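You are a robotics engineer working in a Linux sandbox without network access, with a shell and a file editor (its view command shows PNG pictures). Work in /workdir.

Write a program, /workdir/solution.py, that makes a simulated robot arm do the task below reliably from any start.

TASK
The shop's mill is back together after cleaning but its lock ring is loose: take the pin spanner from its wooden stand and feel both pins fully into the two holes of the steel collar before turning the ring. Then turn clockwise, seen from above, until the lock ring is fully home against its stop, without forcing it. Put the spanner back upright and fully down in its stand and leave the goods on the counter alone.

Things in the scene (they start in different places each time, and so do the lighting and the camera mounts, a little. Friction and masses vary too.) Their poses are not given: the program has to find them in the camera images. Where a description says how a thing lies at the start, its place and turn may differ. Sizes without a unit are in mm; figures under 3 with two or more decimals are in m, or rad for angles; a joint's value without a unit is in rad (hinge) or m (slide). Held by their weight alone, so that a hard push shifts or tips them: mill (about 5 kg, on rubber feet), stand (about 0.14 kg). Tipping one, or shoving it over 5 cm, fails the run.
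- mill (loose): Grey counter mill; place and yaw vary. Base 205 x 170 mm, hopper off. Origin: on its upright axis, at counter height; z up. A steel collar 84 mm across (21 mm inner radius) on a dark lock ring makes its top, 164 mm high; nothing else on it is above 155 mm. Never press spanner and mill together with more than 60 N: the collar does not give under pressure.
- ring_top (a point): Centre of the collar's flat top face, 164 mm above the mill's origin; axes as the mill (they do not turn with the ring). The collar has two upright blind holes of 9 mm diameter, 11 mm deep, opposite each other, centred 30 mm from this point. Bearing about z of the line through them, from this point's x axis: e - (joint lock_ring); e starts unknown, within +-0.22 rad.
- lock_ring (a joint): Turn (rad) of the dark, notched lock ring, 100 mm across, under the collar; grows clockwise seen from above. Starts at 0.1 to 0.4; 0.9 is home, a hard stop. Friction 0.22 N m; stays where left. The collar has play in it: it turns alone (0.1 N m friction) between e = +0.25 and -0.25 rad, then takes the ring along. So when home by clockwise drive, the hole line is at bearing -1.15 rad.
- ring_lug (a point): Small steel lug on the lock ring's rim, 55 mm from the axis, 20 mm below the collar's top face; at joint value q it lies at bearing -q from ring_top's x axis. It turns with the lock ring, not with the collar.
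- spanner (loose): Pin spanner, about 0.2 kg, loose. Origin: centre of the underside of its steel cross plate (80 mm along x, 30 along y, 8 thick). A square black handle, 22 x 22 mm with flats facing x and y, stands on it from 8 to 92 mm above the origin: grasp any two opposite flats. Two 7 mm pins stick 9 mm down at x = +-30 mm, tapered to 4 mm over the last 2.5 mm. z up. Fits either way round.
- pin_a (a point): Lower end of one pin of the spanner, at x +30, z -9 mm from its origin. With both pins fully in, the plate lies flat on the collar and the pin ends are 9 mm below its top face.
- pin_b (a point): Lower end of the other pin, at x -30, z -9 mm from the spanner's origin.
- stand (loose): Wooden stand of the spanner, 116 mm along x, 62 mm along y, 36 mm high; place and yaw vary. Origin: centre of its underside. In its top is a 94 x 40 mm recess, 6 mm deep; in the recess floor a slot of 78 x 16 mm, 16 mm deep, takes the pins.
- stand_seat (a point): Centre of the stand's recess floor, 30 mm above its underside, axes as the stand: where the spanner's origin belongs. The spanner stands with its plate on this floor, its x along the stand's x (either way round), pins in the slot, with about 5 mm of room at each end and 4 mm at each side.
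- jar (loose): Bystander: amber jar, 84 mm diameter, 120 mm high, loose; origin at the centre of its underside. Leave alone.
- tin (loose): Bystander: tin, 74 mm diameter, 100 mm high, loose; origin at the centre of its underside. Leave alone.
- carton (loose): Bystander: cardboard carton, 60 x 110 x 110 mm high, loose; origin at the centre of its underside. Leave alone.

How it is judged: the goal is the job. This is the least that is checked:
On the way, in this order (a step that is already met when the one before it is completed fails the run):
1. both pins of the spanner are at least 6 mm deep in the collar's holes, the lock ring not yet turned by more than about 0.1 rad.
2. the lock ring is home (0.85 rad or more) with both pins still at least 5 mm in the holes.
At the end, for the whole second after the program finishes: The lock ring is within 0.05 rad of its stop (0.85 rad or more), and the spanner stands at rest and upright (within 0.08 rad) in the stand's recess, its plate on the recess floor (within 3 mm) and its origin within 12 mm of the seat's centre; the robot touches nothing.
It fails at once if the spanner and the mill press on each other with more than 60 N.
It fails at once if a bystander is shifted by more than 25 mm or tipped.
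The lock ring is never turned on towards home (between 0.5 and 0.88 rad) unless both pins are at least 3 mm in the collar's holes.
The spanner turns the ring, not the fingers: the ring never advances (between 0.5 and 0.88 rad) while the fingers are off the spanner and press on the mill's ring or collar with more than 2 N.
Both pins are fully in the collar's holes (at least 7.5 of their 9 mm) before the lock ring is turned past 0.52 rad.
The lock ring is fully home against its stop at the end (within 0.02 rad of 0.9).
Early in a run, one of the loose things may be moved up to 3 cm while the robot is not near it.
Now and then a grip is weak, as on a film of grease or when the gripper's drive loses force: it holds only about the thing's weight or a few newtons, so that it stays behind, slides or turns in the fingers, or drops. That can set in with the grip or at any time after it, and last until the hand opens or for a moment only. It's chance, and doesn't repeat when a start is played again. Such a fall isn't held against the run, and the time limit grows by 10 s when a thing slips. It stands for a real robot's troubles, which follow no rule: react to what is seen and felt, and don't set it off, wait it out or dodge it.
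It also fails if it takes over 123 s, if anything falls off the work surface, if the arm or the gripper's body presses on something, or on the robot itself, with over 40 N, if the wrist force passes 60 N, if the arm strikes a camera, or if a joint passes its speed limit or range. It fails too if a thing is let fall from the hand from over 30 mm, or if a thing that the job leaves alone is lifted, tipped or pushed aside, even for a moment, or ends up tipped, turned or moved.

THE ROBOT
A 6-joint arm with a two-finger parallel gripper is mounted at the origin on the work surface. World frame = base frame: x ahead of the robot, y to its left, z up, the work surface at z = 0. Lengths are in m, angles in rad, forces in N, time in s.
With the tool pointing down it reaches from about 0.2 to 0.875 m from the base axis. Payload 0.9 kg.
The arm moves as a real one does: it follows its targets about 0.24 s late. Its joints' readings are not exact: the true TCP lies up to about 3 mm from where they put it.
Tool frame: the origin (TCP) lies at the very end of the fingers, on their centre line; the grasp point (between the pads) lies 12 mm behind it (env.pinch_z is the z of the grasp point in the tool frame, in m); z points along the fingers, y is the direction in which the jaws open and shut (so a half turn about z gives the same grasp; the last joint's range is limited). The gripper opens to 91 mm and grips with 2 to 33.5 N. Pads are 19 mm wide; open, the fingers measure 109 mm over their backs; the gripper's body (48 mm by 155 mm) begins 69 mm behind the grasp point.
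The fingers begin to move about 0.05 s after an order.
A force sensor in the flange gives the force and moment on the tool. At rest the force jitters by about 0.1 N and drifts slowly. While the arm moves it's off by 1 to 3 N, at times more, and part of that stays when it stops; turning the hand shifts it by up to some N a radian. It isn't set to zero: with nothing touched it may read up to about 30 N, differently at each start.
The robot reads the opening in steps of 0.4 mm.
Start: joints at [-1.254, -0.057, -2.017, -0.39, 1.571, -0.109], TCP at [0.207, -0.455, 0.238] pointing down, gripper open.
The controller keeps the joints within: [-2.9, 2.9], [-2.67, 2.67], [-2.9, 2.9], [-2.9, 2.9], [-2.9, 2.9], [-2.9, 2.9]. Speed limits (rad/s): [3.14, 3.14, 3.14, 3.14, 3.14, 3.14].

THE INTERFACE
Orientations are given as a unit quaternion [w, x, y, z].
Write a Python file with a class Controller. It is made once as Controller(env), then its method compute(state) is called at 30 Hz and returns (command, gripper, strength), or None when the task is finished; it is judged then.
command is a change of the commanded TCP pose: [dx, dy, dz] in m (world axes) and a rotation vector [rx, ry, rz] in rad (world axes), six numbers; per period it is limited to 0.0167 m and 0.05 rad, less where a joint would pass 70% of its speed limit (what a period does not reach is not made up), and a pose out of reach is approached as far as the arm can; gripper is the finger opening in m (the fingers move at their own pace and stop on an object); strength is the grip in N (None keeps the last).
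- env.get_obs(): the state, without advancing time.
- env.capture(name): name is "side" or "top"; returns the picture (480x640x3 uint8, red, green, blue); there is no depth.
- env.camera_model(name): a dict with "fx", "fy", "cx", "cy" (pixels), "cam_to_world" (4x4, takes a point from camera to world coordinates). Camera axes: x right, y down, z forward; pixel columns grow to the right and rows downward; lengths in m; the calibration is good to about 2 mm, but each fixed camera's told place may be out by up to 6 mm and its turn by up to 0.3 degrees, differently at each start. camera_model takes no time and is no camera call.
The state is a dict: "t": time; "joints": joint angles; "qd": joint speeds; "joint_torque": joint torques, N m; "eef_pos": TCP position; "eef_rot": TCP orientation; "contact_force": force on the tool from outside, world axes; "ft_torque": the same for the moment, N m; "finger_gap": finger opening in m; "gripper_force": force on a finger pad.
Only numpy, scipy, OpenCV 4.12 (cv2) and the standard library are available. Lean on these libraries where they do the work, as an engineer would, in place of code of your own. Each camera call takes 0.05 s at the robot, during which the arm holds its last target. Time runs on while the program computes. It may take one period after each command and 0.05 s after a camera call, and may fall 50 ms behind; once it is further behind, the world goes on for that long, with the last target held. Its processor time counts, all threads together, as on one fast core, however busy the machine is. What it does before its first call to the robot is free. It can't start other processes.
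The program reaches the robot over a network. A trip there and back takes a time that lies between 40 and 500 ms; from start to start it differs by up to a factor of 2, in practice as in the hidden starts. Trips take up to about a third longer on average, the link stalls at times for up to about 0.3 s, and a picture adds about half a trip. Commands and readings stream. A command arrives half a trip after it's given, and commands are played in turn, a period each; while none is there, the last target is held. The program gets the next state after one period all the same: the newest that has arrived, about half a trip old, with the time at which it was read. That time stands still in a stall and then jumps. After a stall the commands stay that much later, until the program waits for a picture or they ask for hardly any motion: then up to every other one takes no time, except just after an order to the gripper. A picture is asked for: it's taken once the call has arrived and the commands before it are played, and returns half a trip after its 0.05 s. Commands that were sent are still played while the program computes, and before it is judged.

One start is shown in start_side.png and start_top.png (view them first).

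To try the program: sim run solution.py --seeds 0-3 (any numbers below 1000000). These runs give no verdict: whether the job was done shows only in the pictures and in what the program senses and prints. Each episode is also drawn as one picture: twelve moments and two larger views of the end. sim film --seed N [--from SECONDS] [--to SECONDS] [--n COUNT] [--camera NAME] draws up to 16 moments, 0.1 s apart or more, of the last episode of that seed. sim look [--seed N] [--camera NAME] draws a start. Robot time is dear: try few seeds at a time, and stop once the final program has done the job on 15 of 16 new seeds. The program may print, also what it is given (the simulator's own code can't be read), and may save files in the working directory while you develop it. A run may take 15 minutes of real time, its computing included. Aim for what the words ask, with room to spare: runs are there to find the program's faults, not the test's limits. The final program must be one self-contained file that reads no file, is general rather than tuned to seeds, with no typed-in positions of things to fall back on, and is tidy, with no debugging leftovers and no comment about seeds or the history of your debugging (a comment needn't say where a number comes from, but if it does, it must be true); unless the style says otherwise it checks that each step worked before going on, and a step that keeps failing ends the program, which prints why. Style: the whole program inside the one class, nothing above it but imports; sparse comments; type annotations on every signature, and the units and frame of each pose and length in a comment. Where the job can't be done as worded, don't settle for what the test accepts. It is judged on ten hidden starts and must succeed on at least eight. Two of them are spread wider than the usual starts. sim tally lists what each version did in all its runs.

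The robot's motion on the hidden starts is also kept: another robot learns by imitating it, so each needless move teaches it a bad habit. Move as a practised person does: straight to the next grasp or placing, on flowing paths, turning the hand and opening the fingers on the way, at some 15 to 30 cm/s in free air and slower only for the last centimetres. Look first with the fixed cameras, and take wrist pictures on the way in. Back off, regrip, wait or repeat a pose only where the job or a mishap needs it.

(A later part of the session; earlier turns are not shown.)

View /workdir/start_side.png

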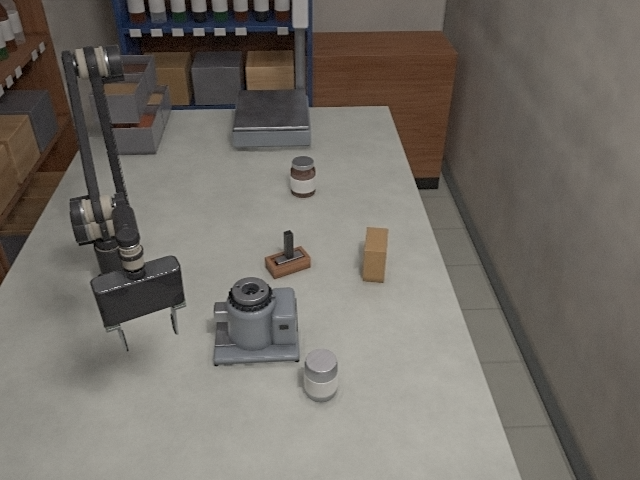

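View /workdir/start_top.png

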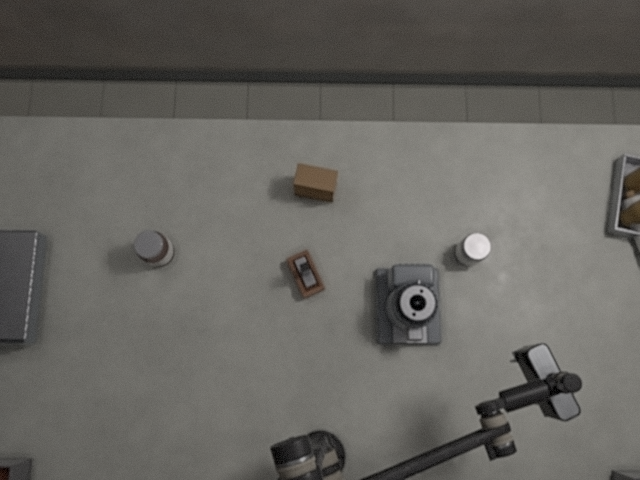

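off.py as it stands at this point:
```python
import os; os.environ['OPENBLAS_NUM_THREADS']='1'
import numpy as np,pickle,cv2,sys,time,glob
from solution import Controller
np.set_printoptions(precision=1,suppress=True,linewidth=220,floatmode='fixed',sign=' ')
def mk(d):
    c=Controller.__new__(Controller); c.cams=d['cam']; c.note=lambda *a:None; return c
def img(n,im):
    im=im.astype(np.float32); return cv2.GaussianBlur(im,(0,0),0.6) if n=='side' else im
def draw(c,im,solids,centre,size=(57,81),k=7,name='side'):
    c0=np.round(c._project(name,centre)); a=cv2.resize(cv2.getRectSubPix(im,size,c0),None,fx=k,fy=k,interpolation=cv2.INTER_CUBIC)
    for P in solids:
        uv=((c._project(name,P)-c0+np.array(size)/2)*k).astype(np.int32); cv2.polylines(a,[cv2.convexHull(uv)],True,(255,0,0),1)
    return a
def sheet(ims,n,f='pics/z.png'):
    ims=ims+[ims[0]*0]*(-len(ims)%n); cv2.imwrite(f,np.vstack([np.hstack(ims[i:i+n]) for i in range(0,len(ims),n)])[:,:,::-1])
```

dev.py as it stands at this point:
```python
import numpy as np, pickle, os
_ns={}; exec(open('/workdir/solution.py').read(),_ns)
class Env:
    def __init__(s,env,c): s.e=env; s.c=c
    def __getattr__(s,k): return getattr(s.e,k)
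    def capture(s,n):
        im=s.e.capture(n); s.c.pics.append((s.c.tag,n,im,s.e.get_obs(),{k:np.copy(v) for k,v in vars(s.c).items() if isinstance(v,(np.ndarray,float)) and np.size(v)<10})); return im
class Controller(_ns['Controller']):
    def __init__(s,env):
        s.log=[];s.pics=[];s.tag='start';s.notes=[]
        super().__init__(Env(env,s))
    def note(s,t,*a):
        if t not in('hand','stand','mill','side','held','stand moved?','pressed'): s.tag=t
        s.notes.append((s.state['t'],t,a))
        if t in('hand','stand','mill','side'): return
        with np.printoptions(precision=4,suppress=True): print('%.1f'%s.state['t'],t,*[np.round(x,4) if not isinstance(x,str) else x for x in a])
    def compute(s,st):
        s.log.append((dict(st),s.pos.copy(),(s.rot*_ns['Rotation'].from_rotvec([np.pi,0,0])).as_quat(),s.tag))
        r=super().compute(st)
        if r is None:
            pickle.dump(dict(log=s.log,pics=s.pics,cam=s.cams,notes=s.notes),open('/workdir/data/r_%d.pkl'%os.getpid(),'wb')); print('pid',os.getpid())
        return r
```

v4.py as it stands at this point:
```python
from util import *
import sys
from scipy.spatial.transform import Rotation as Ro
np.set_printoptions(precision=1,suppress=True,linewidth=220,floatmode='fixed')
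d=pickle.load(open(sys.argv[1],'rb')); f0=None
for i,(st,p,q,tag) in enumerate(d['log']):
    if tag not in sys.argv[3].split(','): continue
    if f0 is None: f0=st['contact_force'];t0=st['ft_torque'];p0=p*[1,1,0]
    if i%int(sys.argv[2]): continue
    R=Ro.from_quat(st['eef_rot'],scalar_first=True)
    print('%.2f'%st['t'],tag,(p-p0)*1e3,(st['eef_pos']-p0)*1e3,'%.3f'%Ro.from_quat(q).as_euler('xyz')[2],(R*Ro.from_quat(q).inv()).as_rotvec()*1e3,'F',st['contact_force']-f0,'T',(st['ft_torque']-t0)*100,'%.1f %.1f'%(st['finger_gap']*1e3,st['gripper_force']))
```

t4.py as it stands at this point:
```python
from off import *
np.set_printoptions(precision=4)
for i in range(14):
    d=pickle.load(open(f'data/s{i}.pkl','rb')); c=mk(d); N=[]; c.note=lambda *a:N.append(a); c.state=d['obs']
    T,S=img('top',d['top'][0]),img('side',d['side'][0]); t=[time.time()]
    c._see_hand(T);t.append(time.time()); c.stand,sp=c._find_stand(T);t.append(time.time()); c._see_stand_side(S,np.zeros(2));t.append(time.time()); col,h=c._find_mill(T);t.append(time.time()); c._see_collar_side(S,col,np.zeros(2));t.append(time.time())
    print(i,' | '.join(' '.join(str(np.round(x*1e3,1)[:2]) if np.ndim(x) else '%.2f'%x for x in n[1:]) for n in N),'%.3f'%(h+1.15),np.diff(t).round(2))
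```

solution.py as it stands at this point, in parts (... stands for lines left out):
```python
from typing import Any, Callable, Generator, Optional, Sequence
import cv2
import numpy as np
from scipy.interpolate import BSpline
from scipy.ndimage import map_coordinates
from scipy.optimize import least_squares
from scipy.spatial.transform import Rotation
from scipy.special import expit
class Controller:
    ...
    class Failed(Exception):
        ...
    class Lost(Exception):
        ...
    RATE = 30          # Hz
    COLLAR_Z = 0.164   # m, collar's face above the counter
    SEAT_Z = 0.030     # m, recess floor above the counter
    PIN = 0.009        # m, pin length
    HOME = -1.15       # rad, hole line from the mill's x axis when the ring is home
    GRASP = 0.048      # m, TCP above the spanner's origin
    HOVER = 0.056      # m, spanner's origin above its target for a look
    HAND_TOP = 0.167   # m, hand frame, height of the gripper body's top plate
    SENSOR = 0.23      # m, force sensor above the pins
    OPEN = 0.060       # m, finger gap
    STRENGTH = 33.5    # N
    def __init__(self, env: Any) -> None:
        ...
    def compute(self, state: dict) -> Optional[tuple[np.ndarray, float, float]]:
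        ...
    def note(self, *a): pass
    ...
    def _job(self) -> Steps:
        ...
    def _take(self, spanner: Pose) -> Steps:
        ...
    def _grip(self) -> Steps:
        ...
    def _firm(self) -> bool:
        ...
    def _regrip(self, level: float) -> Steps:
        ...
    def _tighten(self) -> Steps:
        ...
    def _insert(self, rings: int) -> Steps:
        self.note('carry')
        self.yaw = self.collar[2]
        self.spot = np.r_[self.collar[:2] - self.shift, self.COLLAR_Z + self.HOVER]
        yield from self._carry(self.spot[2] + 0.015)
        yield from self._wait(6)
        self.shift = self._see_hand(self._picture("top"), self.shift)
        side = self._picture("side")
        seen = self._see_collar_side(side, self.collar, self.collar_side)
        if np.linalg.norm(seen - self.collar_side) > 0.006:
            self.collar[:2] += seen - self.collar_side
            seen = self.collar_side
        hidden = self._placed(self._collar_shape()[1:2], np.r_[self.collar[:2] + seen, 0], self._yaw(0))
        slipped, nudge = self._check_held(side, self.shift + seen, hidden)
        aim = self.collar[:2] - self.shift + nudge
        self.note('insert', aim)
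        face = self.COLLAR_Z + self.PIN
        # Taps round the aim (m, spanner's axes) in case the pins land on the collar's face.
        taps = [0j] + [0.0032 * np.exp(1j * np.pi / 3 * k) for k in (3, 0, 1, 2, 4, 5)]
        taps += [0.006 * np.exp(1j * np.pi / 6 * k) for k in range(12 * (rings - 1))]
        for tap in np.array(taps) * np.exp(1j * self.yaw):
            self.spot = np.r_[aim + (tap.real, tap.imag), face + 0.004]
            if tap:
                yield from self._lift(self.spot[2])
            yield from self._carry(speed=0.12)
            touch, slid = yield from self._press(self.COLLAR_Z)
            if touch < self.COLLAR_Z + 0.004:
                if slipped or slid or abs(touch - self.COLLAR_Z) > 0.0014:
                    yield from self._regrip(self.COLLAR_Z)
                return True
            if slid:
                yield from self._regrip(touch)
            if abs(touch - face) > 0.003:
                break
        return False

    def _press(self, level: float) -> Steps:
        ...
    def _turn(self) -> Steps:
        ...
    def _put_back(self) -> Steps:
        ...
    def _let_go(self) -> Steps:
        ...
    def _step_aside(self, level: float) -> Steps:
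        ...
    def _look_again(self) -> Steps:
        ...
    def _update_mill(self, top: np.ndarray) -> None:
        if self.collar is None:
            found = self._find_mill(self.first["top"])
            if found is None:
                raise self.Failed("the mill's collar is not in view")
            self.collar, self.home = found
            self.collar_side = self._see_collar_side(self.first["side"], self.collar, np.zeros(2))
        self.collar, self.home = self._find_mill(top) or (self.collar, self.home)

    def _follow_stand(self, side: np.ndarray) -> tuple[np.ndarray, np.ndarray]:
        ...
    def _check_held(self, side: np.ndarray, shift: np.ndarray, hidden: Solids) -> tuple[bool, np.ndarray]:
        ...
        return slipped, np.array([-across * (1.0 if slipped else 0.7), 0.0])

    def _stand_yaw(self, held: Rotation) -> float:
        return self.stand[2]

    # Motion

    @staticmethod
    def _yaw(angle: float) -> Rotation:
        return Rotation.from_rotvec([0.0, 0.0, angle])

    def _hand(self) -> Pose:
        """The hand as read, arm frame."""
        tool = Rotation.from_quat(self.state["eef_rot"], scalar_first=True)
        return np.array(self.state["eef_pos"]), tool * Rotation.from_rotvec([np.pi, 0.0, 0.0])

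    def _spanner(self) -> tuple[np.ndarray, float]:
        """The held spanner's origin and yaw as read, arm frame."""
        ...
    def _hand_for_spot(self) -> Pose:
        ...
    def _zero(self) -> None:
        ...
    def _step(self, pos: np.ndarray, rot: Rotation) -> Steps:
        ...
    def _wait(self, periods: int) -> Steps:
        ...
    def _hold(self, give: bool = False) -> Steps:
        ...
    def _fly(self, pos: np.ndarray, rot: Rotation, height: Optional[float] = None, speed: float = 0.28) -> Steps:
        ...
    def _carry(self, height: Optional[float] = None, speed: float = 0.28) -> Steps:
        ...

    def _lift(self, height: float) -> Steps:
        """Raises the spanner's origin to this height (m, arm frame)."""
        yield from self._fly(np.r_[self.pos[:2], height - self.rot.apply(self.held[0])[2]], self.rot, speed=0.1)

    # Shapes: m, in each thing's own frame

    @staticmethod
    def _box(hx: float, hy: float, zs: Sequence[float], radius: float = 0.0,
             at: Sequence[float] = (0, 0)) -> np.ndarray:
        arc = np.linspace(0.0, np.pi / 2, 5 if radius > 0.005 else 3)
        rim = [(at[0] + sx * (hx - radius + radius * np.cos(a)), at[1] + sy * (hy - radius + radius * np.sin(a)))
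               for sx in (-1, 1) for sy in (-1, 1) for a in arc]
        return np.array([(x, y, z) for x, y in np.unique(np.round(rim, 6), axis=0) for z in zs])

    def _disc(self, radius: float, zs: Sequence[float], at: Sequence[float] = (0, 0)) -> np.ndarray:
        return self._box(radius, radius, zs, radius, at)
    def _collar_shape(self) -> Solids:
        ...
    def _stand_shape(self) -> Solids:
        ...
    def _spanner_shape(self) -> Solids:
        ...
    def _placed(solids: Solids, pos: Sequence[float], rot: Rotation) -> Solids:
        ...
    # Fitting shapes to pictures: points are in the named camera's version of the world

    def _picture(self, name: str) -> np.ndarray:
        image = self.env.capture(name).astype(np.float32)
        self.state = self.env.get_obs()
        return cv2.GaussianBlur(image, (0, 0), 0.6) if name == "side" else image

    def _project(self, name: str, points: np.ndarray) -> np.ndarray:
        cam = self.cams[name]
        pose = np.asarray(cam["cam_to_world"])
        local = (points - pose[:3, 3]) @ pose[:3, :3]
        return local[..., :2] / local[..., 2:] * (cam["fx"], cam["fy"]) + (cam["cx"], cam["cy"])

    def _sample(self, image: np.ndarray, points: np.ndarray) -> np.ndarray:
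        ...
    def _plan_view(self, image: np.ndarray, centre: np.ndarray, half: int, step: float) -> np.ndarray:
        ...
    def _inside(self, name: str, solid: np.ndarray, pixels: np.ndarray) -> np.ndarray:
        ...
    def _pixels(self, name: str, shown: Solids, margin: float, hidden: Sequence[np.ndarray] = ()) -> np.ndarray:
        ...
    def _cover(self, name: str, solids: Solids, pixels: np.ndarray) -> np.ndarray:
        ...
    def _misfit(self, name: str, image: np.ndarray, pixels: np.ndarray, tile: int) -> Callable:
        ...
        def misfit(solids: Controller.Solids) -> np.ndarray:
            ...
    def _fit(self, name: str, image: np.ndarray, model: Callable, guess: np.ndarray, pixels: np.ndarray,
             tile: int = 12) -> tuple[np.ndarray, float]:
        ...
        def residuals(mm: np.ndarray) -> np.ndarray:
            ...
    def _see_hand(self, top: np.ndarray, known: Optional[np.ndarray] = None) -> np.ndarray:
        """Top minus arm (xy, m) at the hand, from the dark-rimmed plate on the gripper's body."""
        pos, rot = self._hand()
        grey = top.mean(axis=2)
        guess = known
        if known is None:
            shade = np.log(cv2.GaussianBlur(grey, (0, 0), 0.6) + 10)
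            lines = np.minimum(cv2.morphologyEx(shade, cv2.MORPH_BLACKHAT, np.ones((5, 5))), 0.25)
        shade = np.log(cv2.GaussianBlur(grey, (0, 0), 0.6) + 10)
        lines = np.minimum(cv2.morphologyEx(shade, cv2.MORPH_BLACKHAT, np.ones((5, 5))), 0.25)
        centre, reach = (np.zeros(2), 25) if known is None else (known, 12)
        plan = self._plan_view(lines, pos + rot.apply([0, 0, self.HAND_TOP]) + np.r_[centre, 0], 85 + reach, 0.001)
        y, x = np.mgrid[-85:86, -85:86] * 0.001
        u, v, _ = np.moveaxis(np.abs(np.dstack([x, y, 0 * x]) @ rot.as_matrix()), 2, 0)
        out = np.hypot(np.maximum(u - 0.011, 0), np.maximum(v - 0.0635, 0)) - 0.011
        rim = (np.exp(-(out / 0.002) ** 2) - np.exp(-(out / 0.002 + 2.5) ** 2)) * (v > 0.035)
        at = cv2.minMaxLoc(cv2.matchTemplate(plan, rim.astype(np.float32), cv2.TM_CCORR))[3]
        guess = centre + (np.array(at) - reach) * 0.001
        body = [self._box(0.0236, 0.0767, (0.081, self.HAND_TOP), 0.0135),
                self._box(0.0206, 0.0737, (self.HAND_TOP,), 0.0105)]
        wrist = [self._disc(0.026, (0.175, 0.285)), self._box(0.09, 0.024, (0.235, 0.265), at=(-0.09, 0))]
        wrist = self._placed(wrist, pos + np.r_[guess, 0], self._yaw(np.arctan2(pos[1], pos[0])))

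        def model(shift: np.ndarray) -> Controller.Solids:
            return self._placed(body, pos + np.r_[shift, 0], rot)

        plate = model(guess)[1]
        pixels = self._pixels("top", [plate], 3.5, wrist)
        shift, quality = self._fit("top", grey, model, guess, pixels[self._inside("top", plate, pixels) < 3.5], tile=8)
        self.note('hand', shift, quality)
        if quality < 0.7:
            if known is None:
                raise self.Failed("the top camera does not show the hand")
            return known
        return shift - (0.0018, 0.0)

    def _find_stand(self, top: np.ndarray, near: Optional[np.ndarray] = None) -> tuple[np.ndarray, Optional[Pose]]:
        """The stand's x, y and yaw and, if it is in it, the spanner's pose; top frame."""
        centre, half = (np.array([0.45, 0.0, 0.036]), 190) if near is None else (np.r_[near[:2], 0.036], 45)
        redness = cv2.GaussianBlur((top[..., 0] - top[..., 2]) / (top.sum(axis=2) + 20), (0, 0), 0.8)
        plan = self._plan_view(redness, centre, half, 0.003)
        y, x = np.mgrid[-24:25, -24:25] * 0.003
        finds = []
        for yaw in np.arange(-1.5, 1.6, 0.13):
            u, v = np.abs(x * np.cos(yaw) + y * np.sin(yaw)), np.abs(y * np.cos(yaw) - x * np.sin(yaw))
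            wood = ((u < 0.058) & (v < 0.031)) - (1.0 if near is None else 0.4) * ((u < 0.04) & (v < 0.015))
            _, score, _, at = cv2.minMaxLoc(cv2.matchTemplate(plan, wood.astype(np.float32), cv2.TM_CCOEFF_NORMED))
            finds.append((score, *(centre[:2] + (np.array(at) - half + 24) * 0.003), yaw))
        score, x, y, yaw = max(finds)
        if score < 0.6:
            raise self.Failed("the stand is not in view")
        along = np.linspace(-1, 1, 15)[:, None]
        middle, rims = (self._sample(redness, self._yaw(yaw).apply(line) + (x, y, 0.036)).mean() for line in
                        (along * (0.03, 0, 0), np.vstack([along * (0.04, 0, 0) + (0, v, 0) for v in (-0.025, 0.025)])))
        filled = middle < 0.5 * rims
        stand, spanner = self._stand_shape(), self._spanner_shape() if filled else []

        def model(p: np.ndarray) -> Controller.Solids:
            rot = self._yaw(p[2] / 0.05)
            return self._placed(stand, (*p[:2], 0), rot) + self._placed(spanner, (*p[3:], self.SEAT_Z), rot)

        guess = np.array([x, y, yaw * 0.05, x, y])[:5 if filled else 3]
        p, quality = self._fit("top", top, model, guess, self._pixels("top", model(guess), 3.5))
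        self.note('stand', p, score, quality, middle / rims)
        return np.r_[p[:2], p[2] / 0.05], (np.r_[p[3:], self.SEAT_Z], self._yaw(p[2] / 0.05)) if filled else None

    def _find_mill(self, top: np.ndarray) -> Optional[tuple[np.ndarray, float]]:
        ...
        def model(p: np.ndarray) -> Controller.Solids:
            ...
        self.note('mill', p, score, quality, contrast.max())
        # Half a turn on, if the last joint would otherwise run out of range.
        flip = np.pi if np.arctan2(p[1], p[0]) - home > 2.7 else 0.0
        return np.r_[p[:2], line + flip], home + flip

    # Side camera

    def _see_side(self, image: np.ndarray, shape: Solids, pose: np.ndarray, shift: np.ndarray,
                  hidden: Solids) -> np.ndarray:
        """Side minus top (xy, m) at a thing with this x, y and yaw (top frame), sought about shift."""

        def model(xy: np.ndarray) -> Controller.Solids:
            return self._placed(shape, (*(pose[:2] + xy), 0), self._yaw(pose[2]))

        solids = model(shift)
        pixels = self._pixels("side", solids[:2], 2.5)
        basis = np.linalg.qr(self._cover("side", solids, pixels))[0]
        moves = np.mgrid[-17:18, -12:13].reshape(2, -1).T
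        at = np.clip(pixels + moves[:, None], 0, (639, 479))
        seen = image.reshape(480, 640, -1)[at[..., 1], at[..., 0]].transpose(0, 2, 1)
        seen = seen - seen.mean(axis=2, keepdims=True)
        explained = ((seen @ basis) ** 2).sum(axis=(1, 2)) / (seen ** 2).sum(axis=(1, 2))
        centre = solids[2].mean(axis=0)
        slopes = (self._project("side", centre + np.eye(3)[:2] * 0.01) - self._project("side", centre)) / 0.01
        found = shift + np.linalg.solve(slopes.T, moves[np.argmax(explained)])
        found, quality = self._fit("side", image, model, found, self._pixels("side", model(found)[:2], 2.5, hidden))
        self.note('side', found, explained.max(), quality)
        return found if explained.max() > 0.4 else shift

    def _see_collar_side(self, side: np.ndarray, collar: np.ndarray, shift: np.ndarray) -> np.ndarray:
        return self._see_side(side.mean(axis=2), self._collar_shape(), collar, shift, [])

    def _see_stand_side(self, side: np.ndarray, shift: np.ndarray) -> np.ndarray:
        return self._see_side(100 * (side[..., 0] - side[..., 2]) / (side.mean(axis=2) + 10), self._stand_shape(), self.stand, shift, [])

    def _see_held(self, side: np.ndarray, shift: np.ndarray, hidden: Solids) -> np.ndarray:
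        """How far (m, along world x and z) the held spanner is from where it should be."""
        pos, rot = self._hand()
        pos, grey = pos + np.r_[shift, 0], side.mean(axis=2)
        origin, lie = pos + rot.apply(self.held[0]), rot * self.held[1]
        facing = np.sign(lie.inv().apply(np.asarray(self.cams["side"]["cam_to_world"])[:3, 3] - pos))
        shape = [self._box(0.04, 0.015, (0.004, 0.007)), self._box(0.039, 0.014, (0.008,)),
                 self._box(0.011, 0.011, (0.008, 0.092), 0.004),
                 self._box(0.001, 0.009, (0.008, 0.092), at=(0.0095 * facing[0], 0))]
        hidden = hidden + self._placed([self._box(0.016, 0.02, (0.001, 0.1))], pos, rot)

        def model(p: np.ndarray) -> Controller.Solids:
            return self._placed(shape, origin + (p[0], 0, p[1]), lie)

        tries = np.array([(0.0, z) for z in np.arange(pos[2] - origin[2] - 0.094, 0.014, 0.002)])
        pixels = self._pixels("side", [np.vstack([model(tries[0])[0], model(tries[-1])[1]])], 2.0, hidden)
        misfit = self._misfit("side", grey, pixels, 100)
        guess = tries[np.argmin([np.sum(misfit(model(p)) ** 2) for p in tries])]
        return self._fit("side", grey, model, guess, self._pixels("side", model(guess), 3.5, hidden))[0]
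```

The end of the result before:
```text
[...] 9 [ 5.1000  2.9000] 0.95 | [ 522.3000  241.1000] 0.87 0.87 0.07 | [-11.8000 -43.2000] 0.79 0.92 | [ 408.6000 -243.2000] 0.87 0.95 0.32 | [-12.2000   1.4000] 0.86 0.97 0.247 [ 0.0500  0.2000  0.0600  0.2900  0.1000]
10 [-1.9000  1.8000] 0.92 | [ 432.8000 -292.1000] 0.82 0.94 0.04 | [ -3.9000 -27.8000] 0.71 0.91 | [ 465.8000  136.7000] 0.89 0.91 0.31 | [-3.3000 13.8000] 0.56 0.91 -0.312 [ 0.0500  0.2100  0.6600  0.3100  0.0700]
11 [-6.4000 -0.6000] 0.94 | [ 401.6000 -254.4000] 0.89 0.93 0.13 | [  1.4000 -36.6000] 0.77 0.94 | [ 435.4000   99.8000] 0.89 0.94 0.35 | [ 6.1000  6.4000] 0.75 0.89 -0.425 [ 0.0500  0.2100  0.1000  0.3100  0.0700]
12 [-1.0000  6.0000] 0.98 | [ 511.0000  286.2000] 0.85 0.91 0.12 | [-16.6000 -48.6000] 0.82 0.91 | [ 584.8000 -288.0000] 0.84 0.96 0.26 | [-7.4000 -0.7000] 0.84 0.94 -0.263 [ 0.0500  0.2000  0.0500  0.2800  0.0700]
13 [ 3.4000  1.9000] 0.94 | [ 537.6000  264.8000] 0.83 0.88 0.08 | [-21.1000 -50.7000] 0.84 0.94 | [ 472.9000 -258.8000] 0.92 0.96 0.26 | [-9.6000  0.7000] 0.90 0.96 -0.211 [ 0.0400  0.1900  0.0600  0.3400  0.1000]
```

```bash
cd /workdir; python3 - <<'E'
s=open('solution.py').read()
a=s.index("    def _see_side("); b=s.index("    def _see_held(")
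s=s[:a]+'''    def _search_side(self, image: np.ndarray, solids: Solids, pixels: np.ndarray) -> tuple[np.ndarray, float]:
        """The level move (xy, m) that lays the solids best on the picture, and the variance explained."""
        basis = np.linalg.qr(self._cover("side", solids, pixels))[0]
        moves = np.mgrid[-17:18, -12:13].reshape(2, -1).T
        at = np.clip(pixels + moves[:, None], 0, (639, 479))
        seen = image[at[..., 1], at[..., 0]]
        seen -= seen.mean(axis=1, keepdims=True)
        explained = ((seen @ basis) ** 2).sum(axis=1) / (seen ** 2).sum(axis=1)
        centre = solids[-1].mean(axis=0)
        slopes = (self._project("side", centre + np.eye(3)[:2] * 0.01) - self._project("side", centre)) / 0.01
        self.note('side', explained.max())
        return np.linalg.solve(slopes.T, moves[np.argmax(explained)]), explained.max()

    def _see_collar_side(self, side: np.ndarray, shift: np.ndarray) -> np.ndarray:
        """Side minus top (xy, m) at the collar, sought about shift."""
        grey, shape = side.mean(axis=2), self._collar_shape()

        def model(xy: np.ndarray) -> Controller.Solids:
            return self._placed(shape, (*(self.collar[:2] + xy), 0), self._yaw(self.collar[2]))

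        move, match = self._search_side(grey, model(shift), self._pixels("side", model(shift)[1:2], 2.5))
        if match < 0.4:
            return shift
        return self._fit("side", grey, model, shift + move, self._pixels("side", model(shift + move)[:2], 2.0))[0]

    def _see_stand_side(self, side: np.ndarray, shift: np.ndarray) -> np.ndarray:
        """Side minus top (xy, m) at the stand, sought about shift."""
        shape = self._stand_shape()

        def model(xy: np.ndarray) -> Controller.Solids:
            return self._placed(shape, (*(self.stand[:2] + xy), 0), self._yaw(self.stand[2]))

        outline = model(shift)[:1]
        move, match = self._search_side(self._redness(side), outline, self._pixels("side", outline, 5.0))
        if match < 0.3:
            return shift
        handle = self._box(0.016, 0.016, (0.03, 0.125), at=self.stand[:2] + shift + move)
        pixels = self._pixels("side", model(shift + move), 3.0, [handle])
        return self._fit("side", side, model, shift + move, pixels)[0]

'''+s[b:]
s=s.replace("self._see_collar_side(side, self.collar, self.collar_side)","self._see_collar_side(side, self.collar_side)")
s=s.replace('self._see_collar_side(self.first["side"], self.collar, np.zeros(2))','self._see_collar_side(self.first["side"], np.zeros(2))')
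s=s.replace("redness = cv2.GaussianBlur((top[..., 0] - top[..., 2]) / (top.sum(axis=2) + 20), (0, 0), 0.8)","redness = self._redness(top)")
s=s.replace('''    def _project(self''','''    @staticmethod
    def _redness(image: np.ndarray) -> np.ndarray:
        return cv2.GaussianBlur((image[..., 0] - image[..., 2]) / (image.sum(axis=2) + 20), (0, 0), 0.8)

    def _project(self''')
s=s.replace('''        guess = known
        if known is None:
            shade = np.log(cv2.GaussianBlur(grey, (0, 0), 0.6) + 10)
            lines = np.minimum(cv2.morphologyEx(shade, cv2.MORPH_BLACKHAT, np.ones((5, 5))), 0.25)
''','')
open('solution.py','w').write(s)
E
cat > t4.py <<'E'
from off import *
for i in range(14):
    d=pickle.load(open(f'data/s{i}.pkl','rb')); c=mk(d); N=[]; c.note=lambda *a:N.append(a); c.state=d['obs']
    T,S=img('top',d['top'][0]),img('side',d['side'][0])
    c.stand,sp=c._find_stand(T); a=c._see_stand_side(S,np.zeros(2)); c.collar,h=c._find_mill(T); b=c._see_collar_side(S,np.zeros(2))
    print(i,a*1e3,b*1e3,[round(n[1],2) for n in N if n[0]=='side'])
E
python3 t4.py; sim run dev.py --seeds 6,12,13,14,15,16
```

```text
0 [  6.7 -20.1] [  6.2 -19.6] [np.float64(0.68), np.float64(0.88)]
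1 [-6.5 -2.2] [-8.8 -0.2] [np.float64(0.46), np.float64(0.85)]
2 [-3.1  2.8] [-3.6  3.5] [np.float64(0.46), np.float64(0.92)]
3 [ 2.1 -8.7] [ 2.8 -4.1] [np.float64(0.58), np.float64(0.91)]
4 [ 3.0 -2.1] [-0.9  0.2] [np.float64(0.51), np.float64(0.69)]
5 [-2.4  4.6] [ 0.0  1.9] [np.float64(0.58), np.float64(0.94)]
6 [ 5.0  6.3] [ 6.5  4.8] [np.float64(0.55), np.float64(0.86)]
7 [-5.4  2.2] [-5.2  3.1] [np.float64(0.55), np.float64(0.9)]
8 [-1.1 -7.6] [ -1.6 -10.9] [np.float64(0.38), np.float64(0.87)]
9 [-15.9   3.3] [-12.2   1.4] [np.float64(0.51), np.float64(0.93)]
10 [-2.1  7.4] [-3.5 13.9] [np.float64(0.33), np.float64(0.88)]
11 [ 6.8  2.2] [ 6.0  6.3] [np.float64(0.44), np.float64(0.89)]
12 [-12.9  -1.4] [-7.4 -0.3] [np.float64(0.66), np.float64(0.91)]
13 [-12.3  -1.4] [-9.6  0.7] [np.float64(0.46), np.float64(0.98)]
seed 6: ran (31.87 s, 1.96 s of it while the program computed)
  peaks (forces smoothed over 0.04 s; joint_speed as a share of its limit): {'wrist_N': 11.43, 'joint_speed': 0.43}
  printed:
    0.9 take
    4.8 stand moved? [0.0971 0.1837]
    4.8 grasp
    7.0 carry
    11.0 held 0.7611 0.7373
    11.0 insert [0.5074 0.18  ]
    13.2 pressed 9.2855 0.1295 4.4459 0
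    17.1 pressed 0.5227 0.0 -0.7398 45
    The grip has slipped; gripping afresh.
    17.1 regrip
    18.6 turn -1.2631
    21.8 stop -0.0507
    22.0 back
    25.3 stand moved? [-0.901   0.7626]
    25.3 held 1.5051 0.5988
    26.6 place
    29.1 pressed -0.7428 0.0337 5.7653 19
    The ring is against its stop and the spanner is back in its stand.
    pid 20917
seed 12: ran (29.49 s, 1.65 s of it while the program computed)
  peaks (forces smoothed over 0.04 s; joint_speed as a share of its limit): {'wrist_N': 9.85, 'joint_speed': 0.24}
  printed:
    0.8 take
    6.2 stand moved? [-0.0116 -0.0381]
    6.2 grasp
    8.4 carry
    12.8 held 1.4838 1.8346
    12.8 insert [ 0.5742 -0.2825]
    16.0 pressed 0.8049 0.0527 4.4052 12
    16.0 turn -1.4343
    19.5 stop -0.0419
    19.7 back
    23.7 stand moved? [-0.7302 -0.8788]
    23.7 held 0.9905 1.0401
    24.6 place
    26.8 pressed 0.4467 0.092 7.2003 14
    The ring is against its stop and the spanner is back in its stand.
    pid 20922
seed 13: ran (57.64 s, 2.34 s of it while the program computed)
  peaks (forces smoothed over 0.04 s; joint_speed as a share of its limit): {'wrist_N': 15.41, 'joint_speed': 0.24}
  printed:
    0.7 take
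    5.8 stand moved? [ 0.0393 -0.0858]
    5.8 grasp
    8.1 carry
    12.5 held 0.3783 1.9062
    12.5 insert [ 0.4643 -0.288 ]
    15.8 pressed 0.5188 0.1304 9.1561 17
    15.8 turn -1.3561
    19.0 stop -0.0444
    19.2 back
    23.3 stand moved? [-0.5268  0.2311]
    23.3 held -0.0995 3.454
    24.2 place
    27.5 pressed 4.7869 0.3586 14.1862 45
    27.5 aside
    37.6 stand moved? [ 0.0073 -1.8749]
    37.6 held -2.4234 -2.3703
    38.6 place
    41.9 pressed 4.4955 0.1192 14.8758 45
    41.9 aside
    52.0 stand moved? [ 0.136  -1.0481]
    52.0 held -2.6148 -2.0435
    52.9 place
    56.1 pressed 4.3411 -0.0048 14.1985 45
    Stopped: the spanner does not go down into its stand.
    pid 20919
seed 14: ran (28.22 s, 1.28 s of it while the program computed)
  peaks (forces smoothed over 0.04 s; joint_speed as a share of its limit): {'wrist_N': 16.7, 'joint_speed': 0.21}
  printed:
    0.7 take
    5.6 stand moved? [-0.072   0.0037]
    5.6 grasp
    7.7 carry
    11.3 held -0.5125 -1.6349
    11.3 insert [ 0.4873 -0.1269]
    14.4 pressed 0.5938 0.1685 8.709 10
    14.4 turn -0.8303
    18.0 stop -0.0516
    18.2 back
    21.6 stand moved? [0.0345 0.2543]
    21.6 held 0.9609 2.7843
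    22.4 place
    25.6 pressed 3.7792 0.1336 12.6507 45
    The ring is against its stop and the spanner is back in its stand.
    pid 20923
seed 15: ran (26.24 s, 1.13 s of it while the program computed)
  peaks (forces smoothed over 0.04 s; joint_speed as a share of its limit): {'wrist_N': 13.76, 'joint_speed': 0.5}
  printed:
    0.8 take
    3.9 stand moved? [ 0.2739 -0.2421]
    3.9 grasp
    6.0 carry
    10.0 held 0.8831 -0.9124
    10.0 insert [0.4687 0.1535]
    13.2 pressed 0.6007 0.1165 10.8519 14
    13.2 turn -1.5629
    16.7 stop -0.0438
    16.9 back
    20.4 stand moved? [0.1818 0.226 ]
    20.4 held 0.683 2.1076
    21.3 place
    23.6 pressed 0.1301 0.0406 8.8566 15
    The ring is against its stop and the spanner is back in its stand.
    pid 22016
seed 16: ran (30.35 s, 1.11 s of it while the program computed)
  peaks (forces smoothed over 0.04 s; joint_speed as a share of its limit): {'wrist_N': 10.63, 'joint_speed': 0.24}
  printed:
    0.7 take
    5.3 stand moved? [0.0259 0.1299]
    5.3 grasp
    7.3 carry
    11.0 held -0.3378 -2.1682
    11.0 insert [ 0.4098 -0.1241]
    13.1 pressed 8.9424 0.1447 5.535 0
    16.9 pressed 0.1196 0.0 0.5368 45
    The grip has slipped; gripping afresh.
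    16.9 regrip
    18.3 turn -1.2863
    21.2 stop -0.0453
    21.4 back
    24.9 stand moved? [-0.1409 -0.2564]
    24.9 held 0.7322 -5.8039
    25.6 place
    27.8 pressed 0.3388 0.0513 8.0269 11
    The ring is against its stop and the spanner is back in its stand.
    pid 22019
seed 6 drawn, picture: /workdir/pics/film_36_6.png
seed 12 drawn, picture: /workdir/pics/film_36_12.png
seed 13 drawn, picture: /workdir/pics/film_36_13.png
seed 14 drawn, picture: /workdir/pics/film_36_14.png
seed 15 drawn, picture: /workdir/pics/film_36_15.png
seed 16 drawn, picture: /workdir/pics/film_36_16.png
6 run
```

```bash
cd /workdir; cat > t2.py <<'E'
from off import *
from scipy.spatial.transform import Rotation as Ro
def truth(c,d,o,aim,G=0.048):
    M0=o['ft_torque']; tr=[]
    for st,p,qq,tag in d['log']:
        if tag!='turn': continue
        c.state=st; pos,rot=c._hand(); M=st['ft_torque']-M0; F=np.array([-M[1],M[0]])/.23
        tr.append((*((pos+rot.apply([0,0,-G-0.005]))[:2]+F*0.0001),rot.as_euler('xyz')[2]))
    if not tr: return None
    tr=np.array(tr); a=tr[0,2]-tr[:,2]
    k=a>.1; A=np.zeros((k.sum(),2,3)); A[:,0,0]=A[:,1,1]=1; A[:,0,2]=-np.cos(tr[k,2]); A[:,1,2]=-np.sin(tr[k,2])
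    w=np.linalg.lstsq(A.reshape(-1,3),(tr[k,:2]-aim).ravel(),rcond=None)[0]
    return w[:2],w[2],w[:2]-w[2]*np.array([np.cos(tr[0,2]),np.sin(tr[0,2])])
if __name__=='__main__':
  ims=[]
  for f in sys.argv[1:]:
    d=pickle.load(open(f'data/r_{f}.pkl','rb')); c=mk(d); P=d['pics']; fits=[]; F=c._fit
    def spy(name,image,model,*a,**k):
        r=F(name,image,model,*a,**k); fits.append(model(r[0])); return r
    c._fit=spy; c.held=(np.array([0,0,-.048]),Ro.identity())
    t,n,im,o,v=[p for p in P if p[0]=='carry' and p[1]=='side'][0]
    c.state=o; c.collar=v['collar']; S=img(n,im); seen=c._see_collar_side(S,v.get('collar_side',v.get('side_shift'))); L=fits[-1][2:]
    hid=c._placed(c._collar_shape()[1:2],(*(c.collar[:2]+seen),0),c._yaw(0))
    off=c._see_held(S,v['shift']+seen,hid); ims.append(draw(c,im,fits[-1][1:3]+L,o['eef_pos']+np.r_[v['shift']+seen,-0.05],(45,55),7))
    aim=v['collar'][:2]-v['shift']; r=truth(c,d,o,aim)
    print(f,'pos',aim*1e3,'yaw %.2f'%c.collar[2],'shift',v['shift']*1e3,'off',off*1e3,*(('C',r[0]*1e3,'delta %.1f'%(r[1]*1e3),'start',r[2]*1e3) if r else ()))
    for t,n,im,o,v in [p for p in P if p[0]=='back' and p[1]=='side' and 'stand_side' in p[4]][:1]:
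        c.state=o; c.stand=v['stand']; S=img(n,im); seen=c._see_stand_side(S,v['stand_side']); L=fits[-1]
        off=c._see_held(S,v['stand_shift']+seen,L[:1]); ims.append(draw(c,im,fits[-1][1:3]+L,o['eef_pos']+np.r_[v['shift']+seen,-0.06],(45,55),7))
        print('     back',off*1e3,(o['eef_pos']-v['pos'])*1e3,np.abs(o['qd']).max().round(3))
  sheet(ims,6)
E
python3 t2.py 20917 20922 20919 20923 22016 22019;  python3 v4.py data/r_22019.pkl 6 insert,regrip
```

View /workdir/pics/z.png

```text
20917 pos [ 507.9  180.0] yaw -0.65 shift [-4.7 -2.2] off [ 0.8  0.7] C [-0.5  1.3] delta 1.3 start [-1.5  2.1]
     back [ 1.5  0.6] [-1.0 -1.0  0.7] 0.036
20922 pos [ 575.2 -282.5] yaw -0.43 shift [-3.4  3.9] off [ 1.5  1.8] C [-1.5 -0.2] delta -0.3 start [-1.2 -0.3]
     back [ 1.0  1.0] [-0.7  0.3  0.2] 0.019
20919 pos [ 464.6 -288.0] yaw -0.60 shift [ 2.1  2.4] off [ 0.4  1.9] C [-1.8 -1.2] delta -2.2 start [ 0.1 -2.4]
     back [-0.1  3.5] [ 0.5 -0.6  1.0] 0.023
20923 pos [ 486.9 -126.9] yaw 0.06 shift [-3.0  5.9] off [-0.5 -1.6] C [ 0.1  0.6] delta 1.3 start [-1.2  0.5]
     back [ 1.0  2.8] [ 0.9 -2.6  1.0] 0.04
22016 pos [ 469.3  153.5] yaw -0.58 shift [-2.9  1.3] off [ 0.9 -0.9] C [-0.1 -1.3] delta 1.8 start [-1.6 -0.3]
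     back [ 0.7  2.1] [-0.9 -1.1  0.0] 0.012
22019 pos [ 409.6 -124.1] yaw -0.64 shift [-4.5 -4.1] off [-0.3 -2.2] C [ 0.8  1.6] delta 0.3 start [ 0.6  1.7]
     back [ 0.7 -5.8] [ 0.3 -2.4 -0.2] 0.021
11.12 insert [ -0.0  -0.1 266.3] [  0.1  -0.4 267.9] -0.640 [-0.3 -0.6 -0.1] F [-0.3 -0.1 -0.1] T [-0.1 -1.0  0.4] 21.8 33.1
11.32 insert [ -0.1  -0.8 246.5] [  0.1  -0.4 267.7] -0.640 [-0.1 -0.2 -0.3] F [ 0.1 -0.0 -0.2] T [-0.1 -1.8  0.6] 21.8 33.1
11.53 insert [ -0.2  -1.6 226.7] [  0.2  -0.6 266.0] -0.640 [-0.3 -0.8 -0.4] F [ 0.6 -0.3 -0.2] T [-0.4 -1.0  0.8] 21.8 33.1
11.70 insert [ -0.2  -1.6 224.8] [  0.3  -0.8 254.4] -0.640 [-0.1 -0.5  0.0] F [ 0.3 -0.7 -0.2] T [-1.5 -0.6  1.3] 21.8 33.1
11.90 insert [ -0.2  -1.6 224.4] [ -0.0  -1.2 234.7] -0.640 [1.5 1.0 0.1] F [0.7 0.4 0.2] T [ 0.2 -1.1 -0.0] 21.8 33.1
12.14 insert [ -0.2  -1.6 222.9] [ -0.1  -2.1 225.8] -0.640 [ 0.2  0.1 -0.4] F [-0.3 -0.2  0.1] T [-0.2 -0.6  0.3] 21.8 33.1
12.33 insert [ -0.2  -1.6 221.1] [ -0.0  -2.2 224.5] -0.640 [-0.5 -0.2 -0.3] F [-0.4 -0.1  0.5] T [-1.0  0.4  0.5] 21.8 33.1
12.53 insert [ -0.2  -1.6 219.3] [ -0.1  -2.2 223.1] -0.640 [-0.4 -0.1 -0.3] F [-0.2 -0.6  0.1] T [-0.1 -0.0  0.5] 21.8 33.1
12.73 insert [ -0.2  -1.6 217.5] [ -0.1  -2.2 221.4] -0.640 [-0.3  0.1 -0.3] F [-0.1 -0.8 -0.2] T [-2.1 -0.9  0.8] 21.8 33.1
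12.93 insert [ -0.2  -1.6 215.7] [  0.5  -2.4 220.9] -0.640 [-1.5 -2.6 -0.2] F [-0.5  0.4  3.0] T [ 4.2 13.7  0.5] 21.8 33.1
13.13 insert [ -0.2  -1.6 215.9] [  1.2  -2.7 220.7] -0.640 [-2.7 -5.4  0.0] F [-1.9  0.1  7.7] T [11.0 34.9  0.5] 21.8 33.1
13.32 insert [ -0.2  -1.6 224.5] [  2.1  -2.9 220.7] -0.640 [-4.3 -8.8  0.3] F [-2.4  0.2 10.7] T [16.1 50.5  1.0] 21.8 33.1
13.53 insert [ -1.5  -0.7 225.0] [  2.7  -3.1 220.7] -0.640 [ -5.3 -11.1   0.5] F [-2.1  0.5 12.5] T [18.8 58.0  1.5] 21.8 33.1
13.72 insert [ -2.7   0.3 224.4] [  0.7  -2.4 220.9] -0.640 [ 0.1 -3.0  0.4] F [ 0.5 -0.9  4.0] T [ -9.1 -18.4   1.9] 21.8 33.1
13.93 insert [ -2.7   0.3 222.6] [ -1.8  -0.5 221.1] -0.640 [4.9 4.5 1.0] F [ 0.0 -0.8 -0.7] T [-2.0 -2.5  1.1] 21.8 33.1
14.13 insert [ -2.7   0.3 220.8] [ -2.6  -0.8 223.5] -0.640 [-0.6  2.0  0.2] F [-0.4 -0.7 -0.4] T [-1.8 -2.6  1.1] 21.8 33.1
14.32 insert [ -2.6   0.3 219.0] [ -2.6  -0.4 223.1] -0.640 [-0.3  0.4 -0.0] F [ 0.1 -0.5 -0.1] T [-0.6 -2.8  1.7] 21.8 33.1
14.54 insert [ -2.6   0.3 217.2] [ -2.5  -0.1 221.7] -0.640 [-0.0 -1.7 -0.1] F [-0.2 -0.1 -0.6] T [-1.1 -1.5  1.2] 21.8 33.1
14.74 insert [ -2.6   0.3 215.4] [ -2.4   0.1 219.6] -0.640 [ 0.9 -1.3  0.4] F [ 0.3 -0.3 -0.1] T [-2.3 -2.5  1.2] 21.8 33.1
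14.93 insert [ -2.6   0.3 213.6] [ -2.1   0.8 217.7] -0.640 [ 1.7 -1.3  1.6] F [ 0.4 -0.8  0.3] T [-2.6 -9.2  1.8] 21.8 33.1
15.14 insert [ -2.5   0.2 211.8] [ -2.1   0.6 215.8] -0.640 [ 1.0 -1.0  1.5] F [ 0.3 -0.3  0.4] T [  2.3 -16.6   3.0] 21.8 33.1
15.33 insert [ -2.5   0.2 210.0] [ -2.1   0.5 214.0] -0.640 [ 0.7 -0.9  1.4] F [0.8 0.0 0.3] T [  6.3 -23.9   4.2] 21.8 33.1
15.51 insert [ -2.4   0.3 209.5] [ -2.1   0.3 212.5] -0.640 [ 0.7 -1.0  1.0] F [ 0.9 -0.1  0.2] T [ 11.6 -30.6   5.0] 21.8 33.1
15.74 insert [ -2.3   0.3 209.5] [ -1.2  -0.2 212.2] -0.640 [-1.2 -4.5  0.6] F [-1.3  1.9  7.3] T [43.7 27.0  3.4] 21.8 33.1
15.93 insert [ -2.4   0.4 209.5] [ -0.8  -0.4 212.1] -0.640 [-1.9 -6.2  0.6] F [-2.2  2.5  9.1] T [59.2 50.8  5.6] 21.8 33.1
16.13 insert [ -2.5   0.6 209.5] [ -0.7  -0.4 212.1] -0.640 [-2.0 -6.6  0.6] F [-2.9  3.0  9.7] T [64.8 57.9  6.1] 21.8 33.1
16.32 insert [ -2.6   0.7 209.5] [ -0.7  -0.4 212.1] -0.640 [-2.0 -6.7  0.4] F [-2.8  3.4  9.8] T [65.6 58.2  6.8] 21.8 33.1
16.54 insert [ -2.7   0.9 209.5] [ -0.7  -0.4 212.1] -0.640 [-2.1 -6.7  0.3] F [-3.1  3.0 10.0] T [66.0 58.7  8.2] 21.8 33.1
16.73 insert [ -2.8   1.1 209.5] [ -0.7  -0.4 212.1] -0.640 [-2.1 -6.8  0.1] F [-3.0  3.0  9.9] T [65.4 56.9  8.8] 21.8 33.1
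16.94 regrip [ -2.9   1.2 209.5] [ -0.7  -0.4 212.1] -0.640 [-2.1 -6.8 -0.1] F [-2.7  3.0 10.6] T [64.7 55.7  9.4] 21.8 33.1
17.11 regrip [ -2.8   1.2 209.5] [ -0.7  -0.4 212.1] -0.640 [-2.1 -6.8 -0.2] F [-2.5  3.1 10.7] T [63.2 54.5 10.1] 21.8 33.1
17.33 regrip [ -0.5  -0.4 211.8] [ -3.7  -2.0 208.9] -0.640 [-6.5  2.5 -5.8] F [-0.2 -0.4  1.7] T [-0.1  0.0  0.3] 32.1 0.0
17.53 regrip [ -0.4  -0.5 212.0] [ -3.3  -0.1 208.5] -0.640 [ 0.9  0.5 -3.9] F [-0.0 -0.3  1.9] T [-1.8 -1.8  1.7] 34.0 0.0
17.73 regrip [ -0.4  -0.5 212.0] [ -2.2   0.1 209.2] -0.640 [ 1.7  1.9 -1.2] F [ 0.3 -0.1  1.2] T [-1.3 -2.3  0.6] 34.0 0.0
17.94 regrip [ -0.4  -0.5 212.0] [ -0.7  -0.6 210.9] -0.640 [ 0.8  0.5 -0.3] F [ 0.0 -0.8  1.3] T [-1.5 -2.6  1.8] 34.0 0.0
18.12 regrip [ -0.4  -0.5 212.0] [ -0.4  -0.8 211.3] -0.640 [ 0.3  0.2 -0.1] F [-0.3 -0.1  1.5] T [-0.9 -1.9  0.8] 34.0 0.0
```

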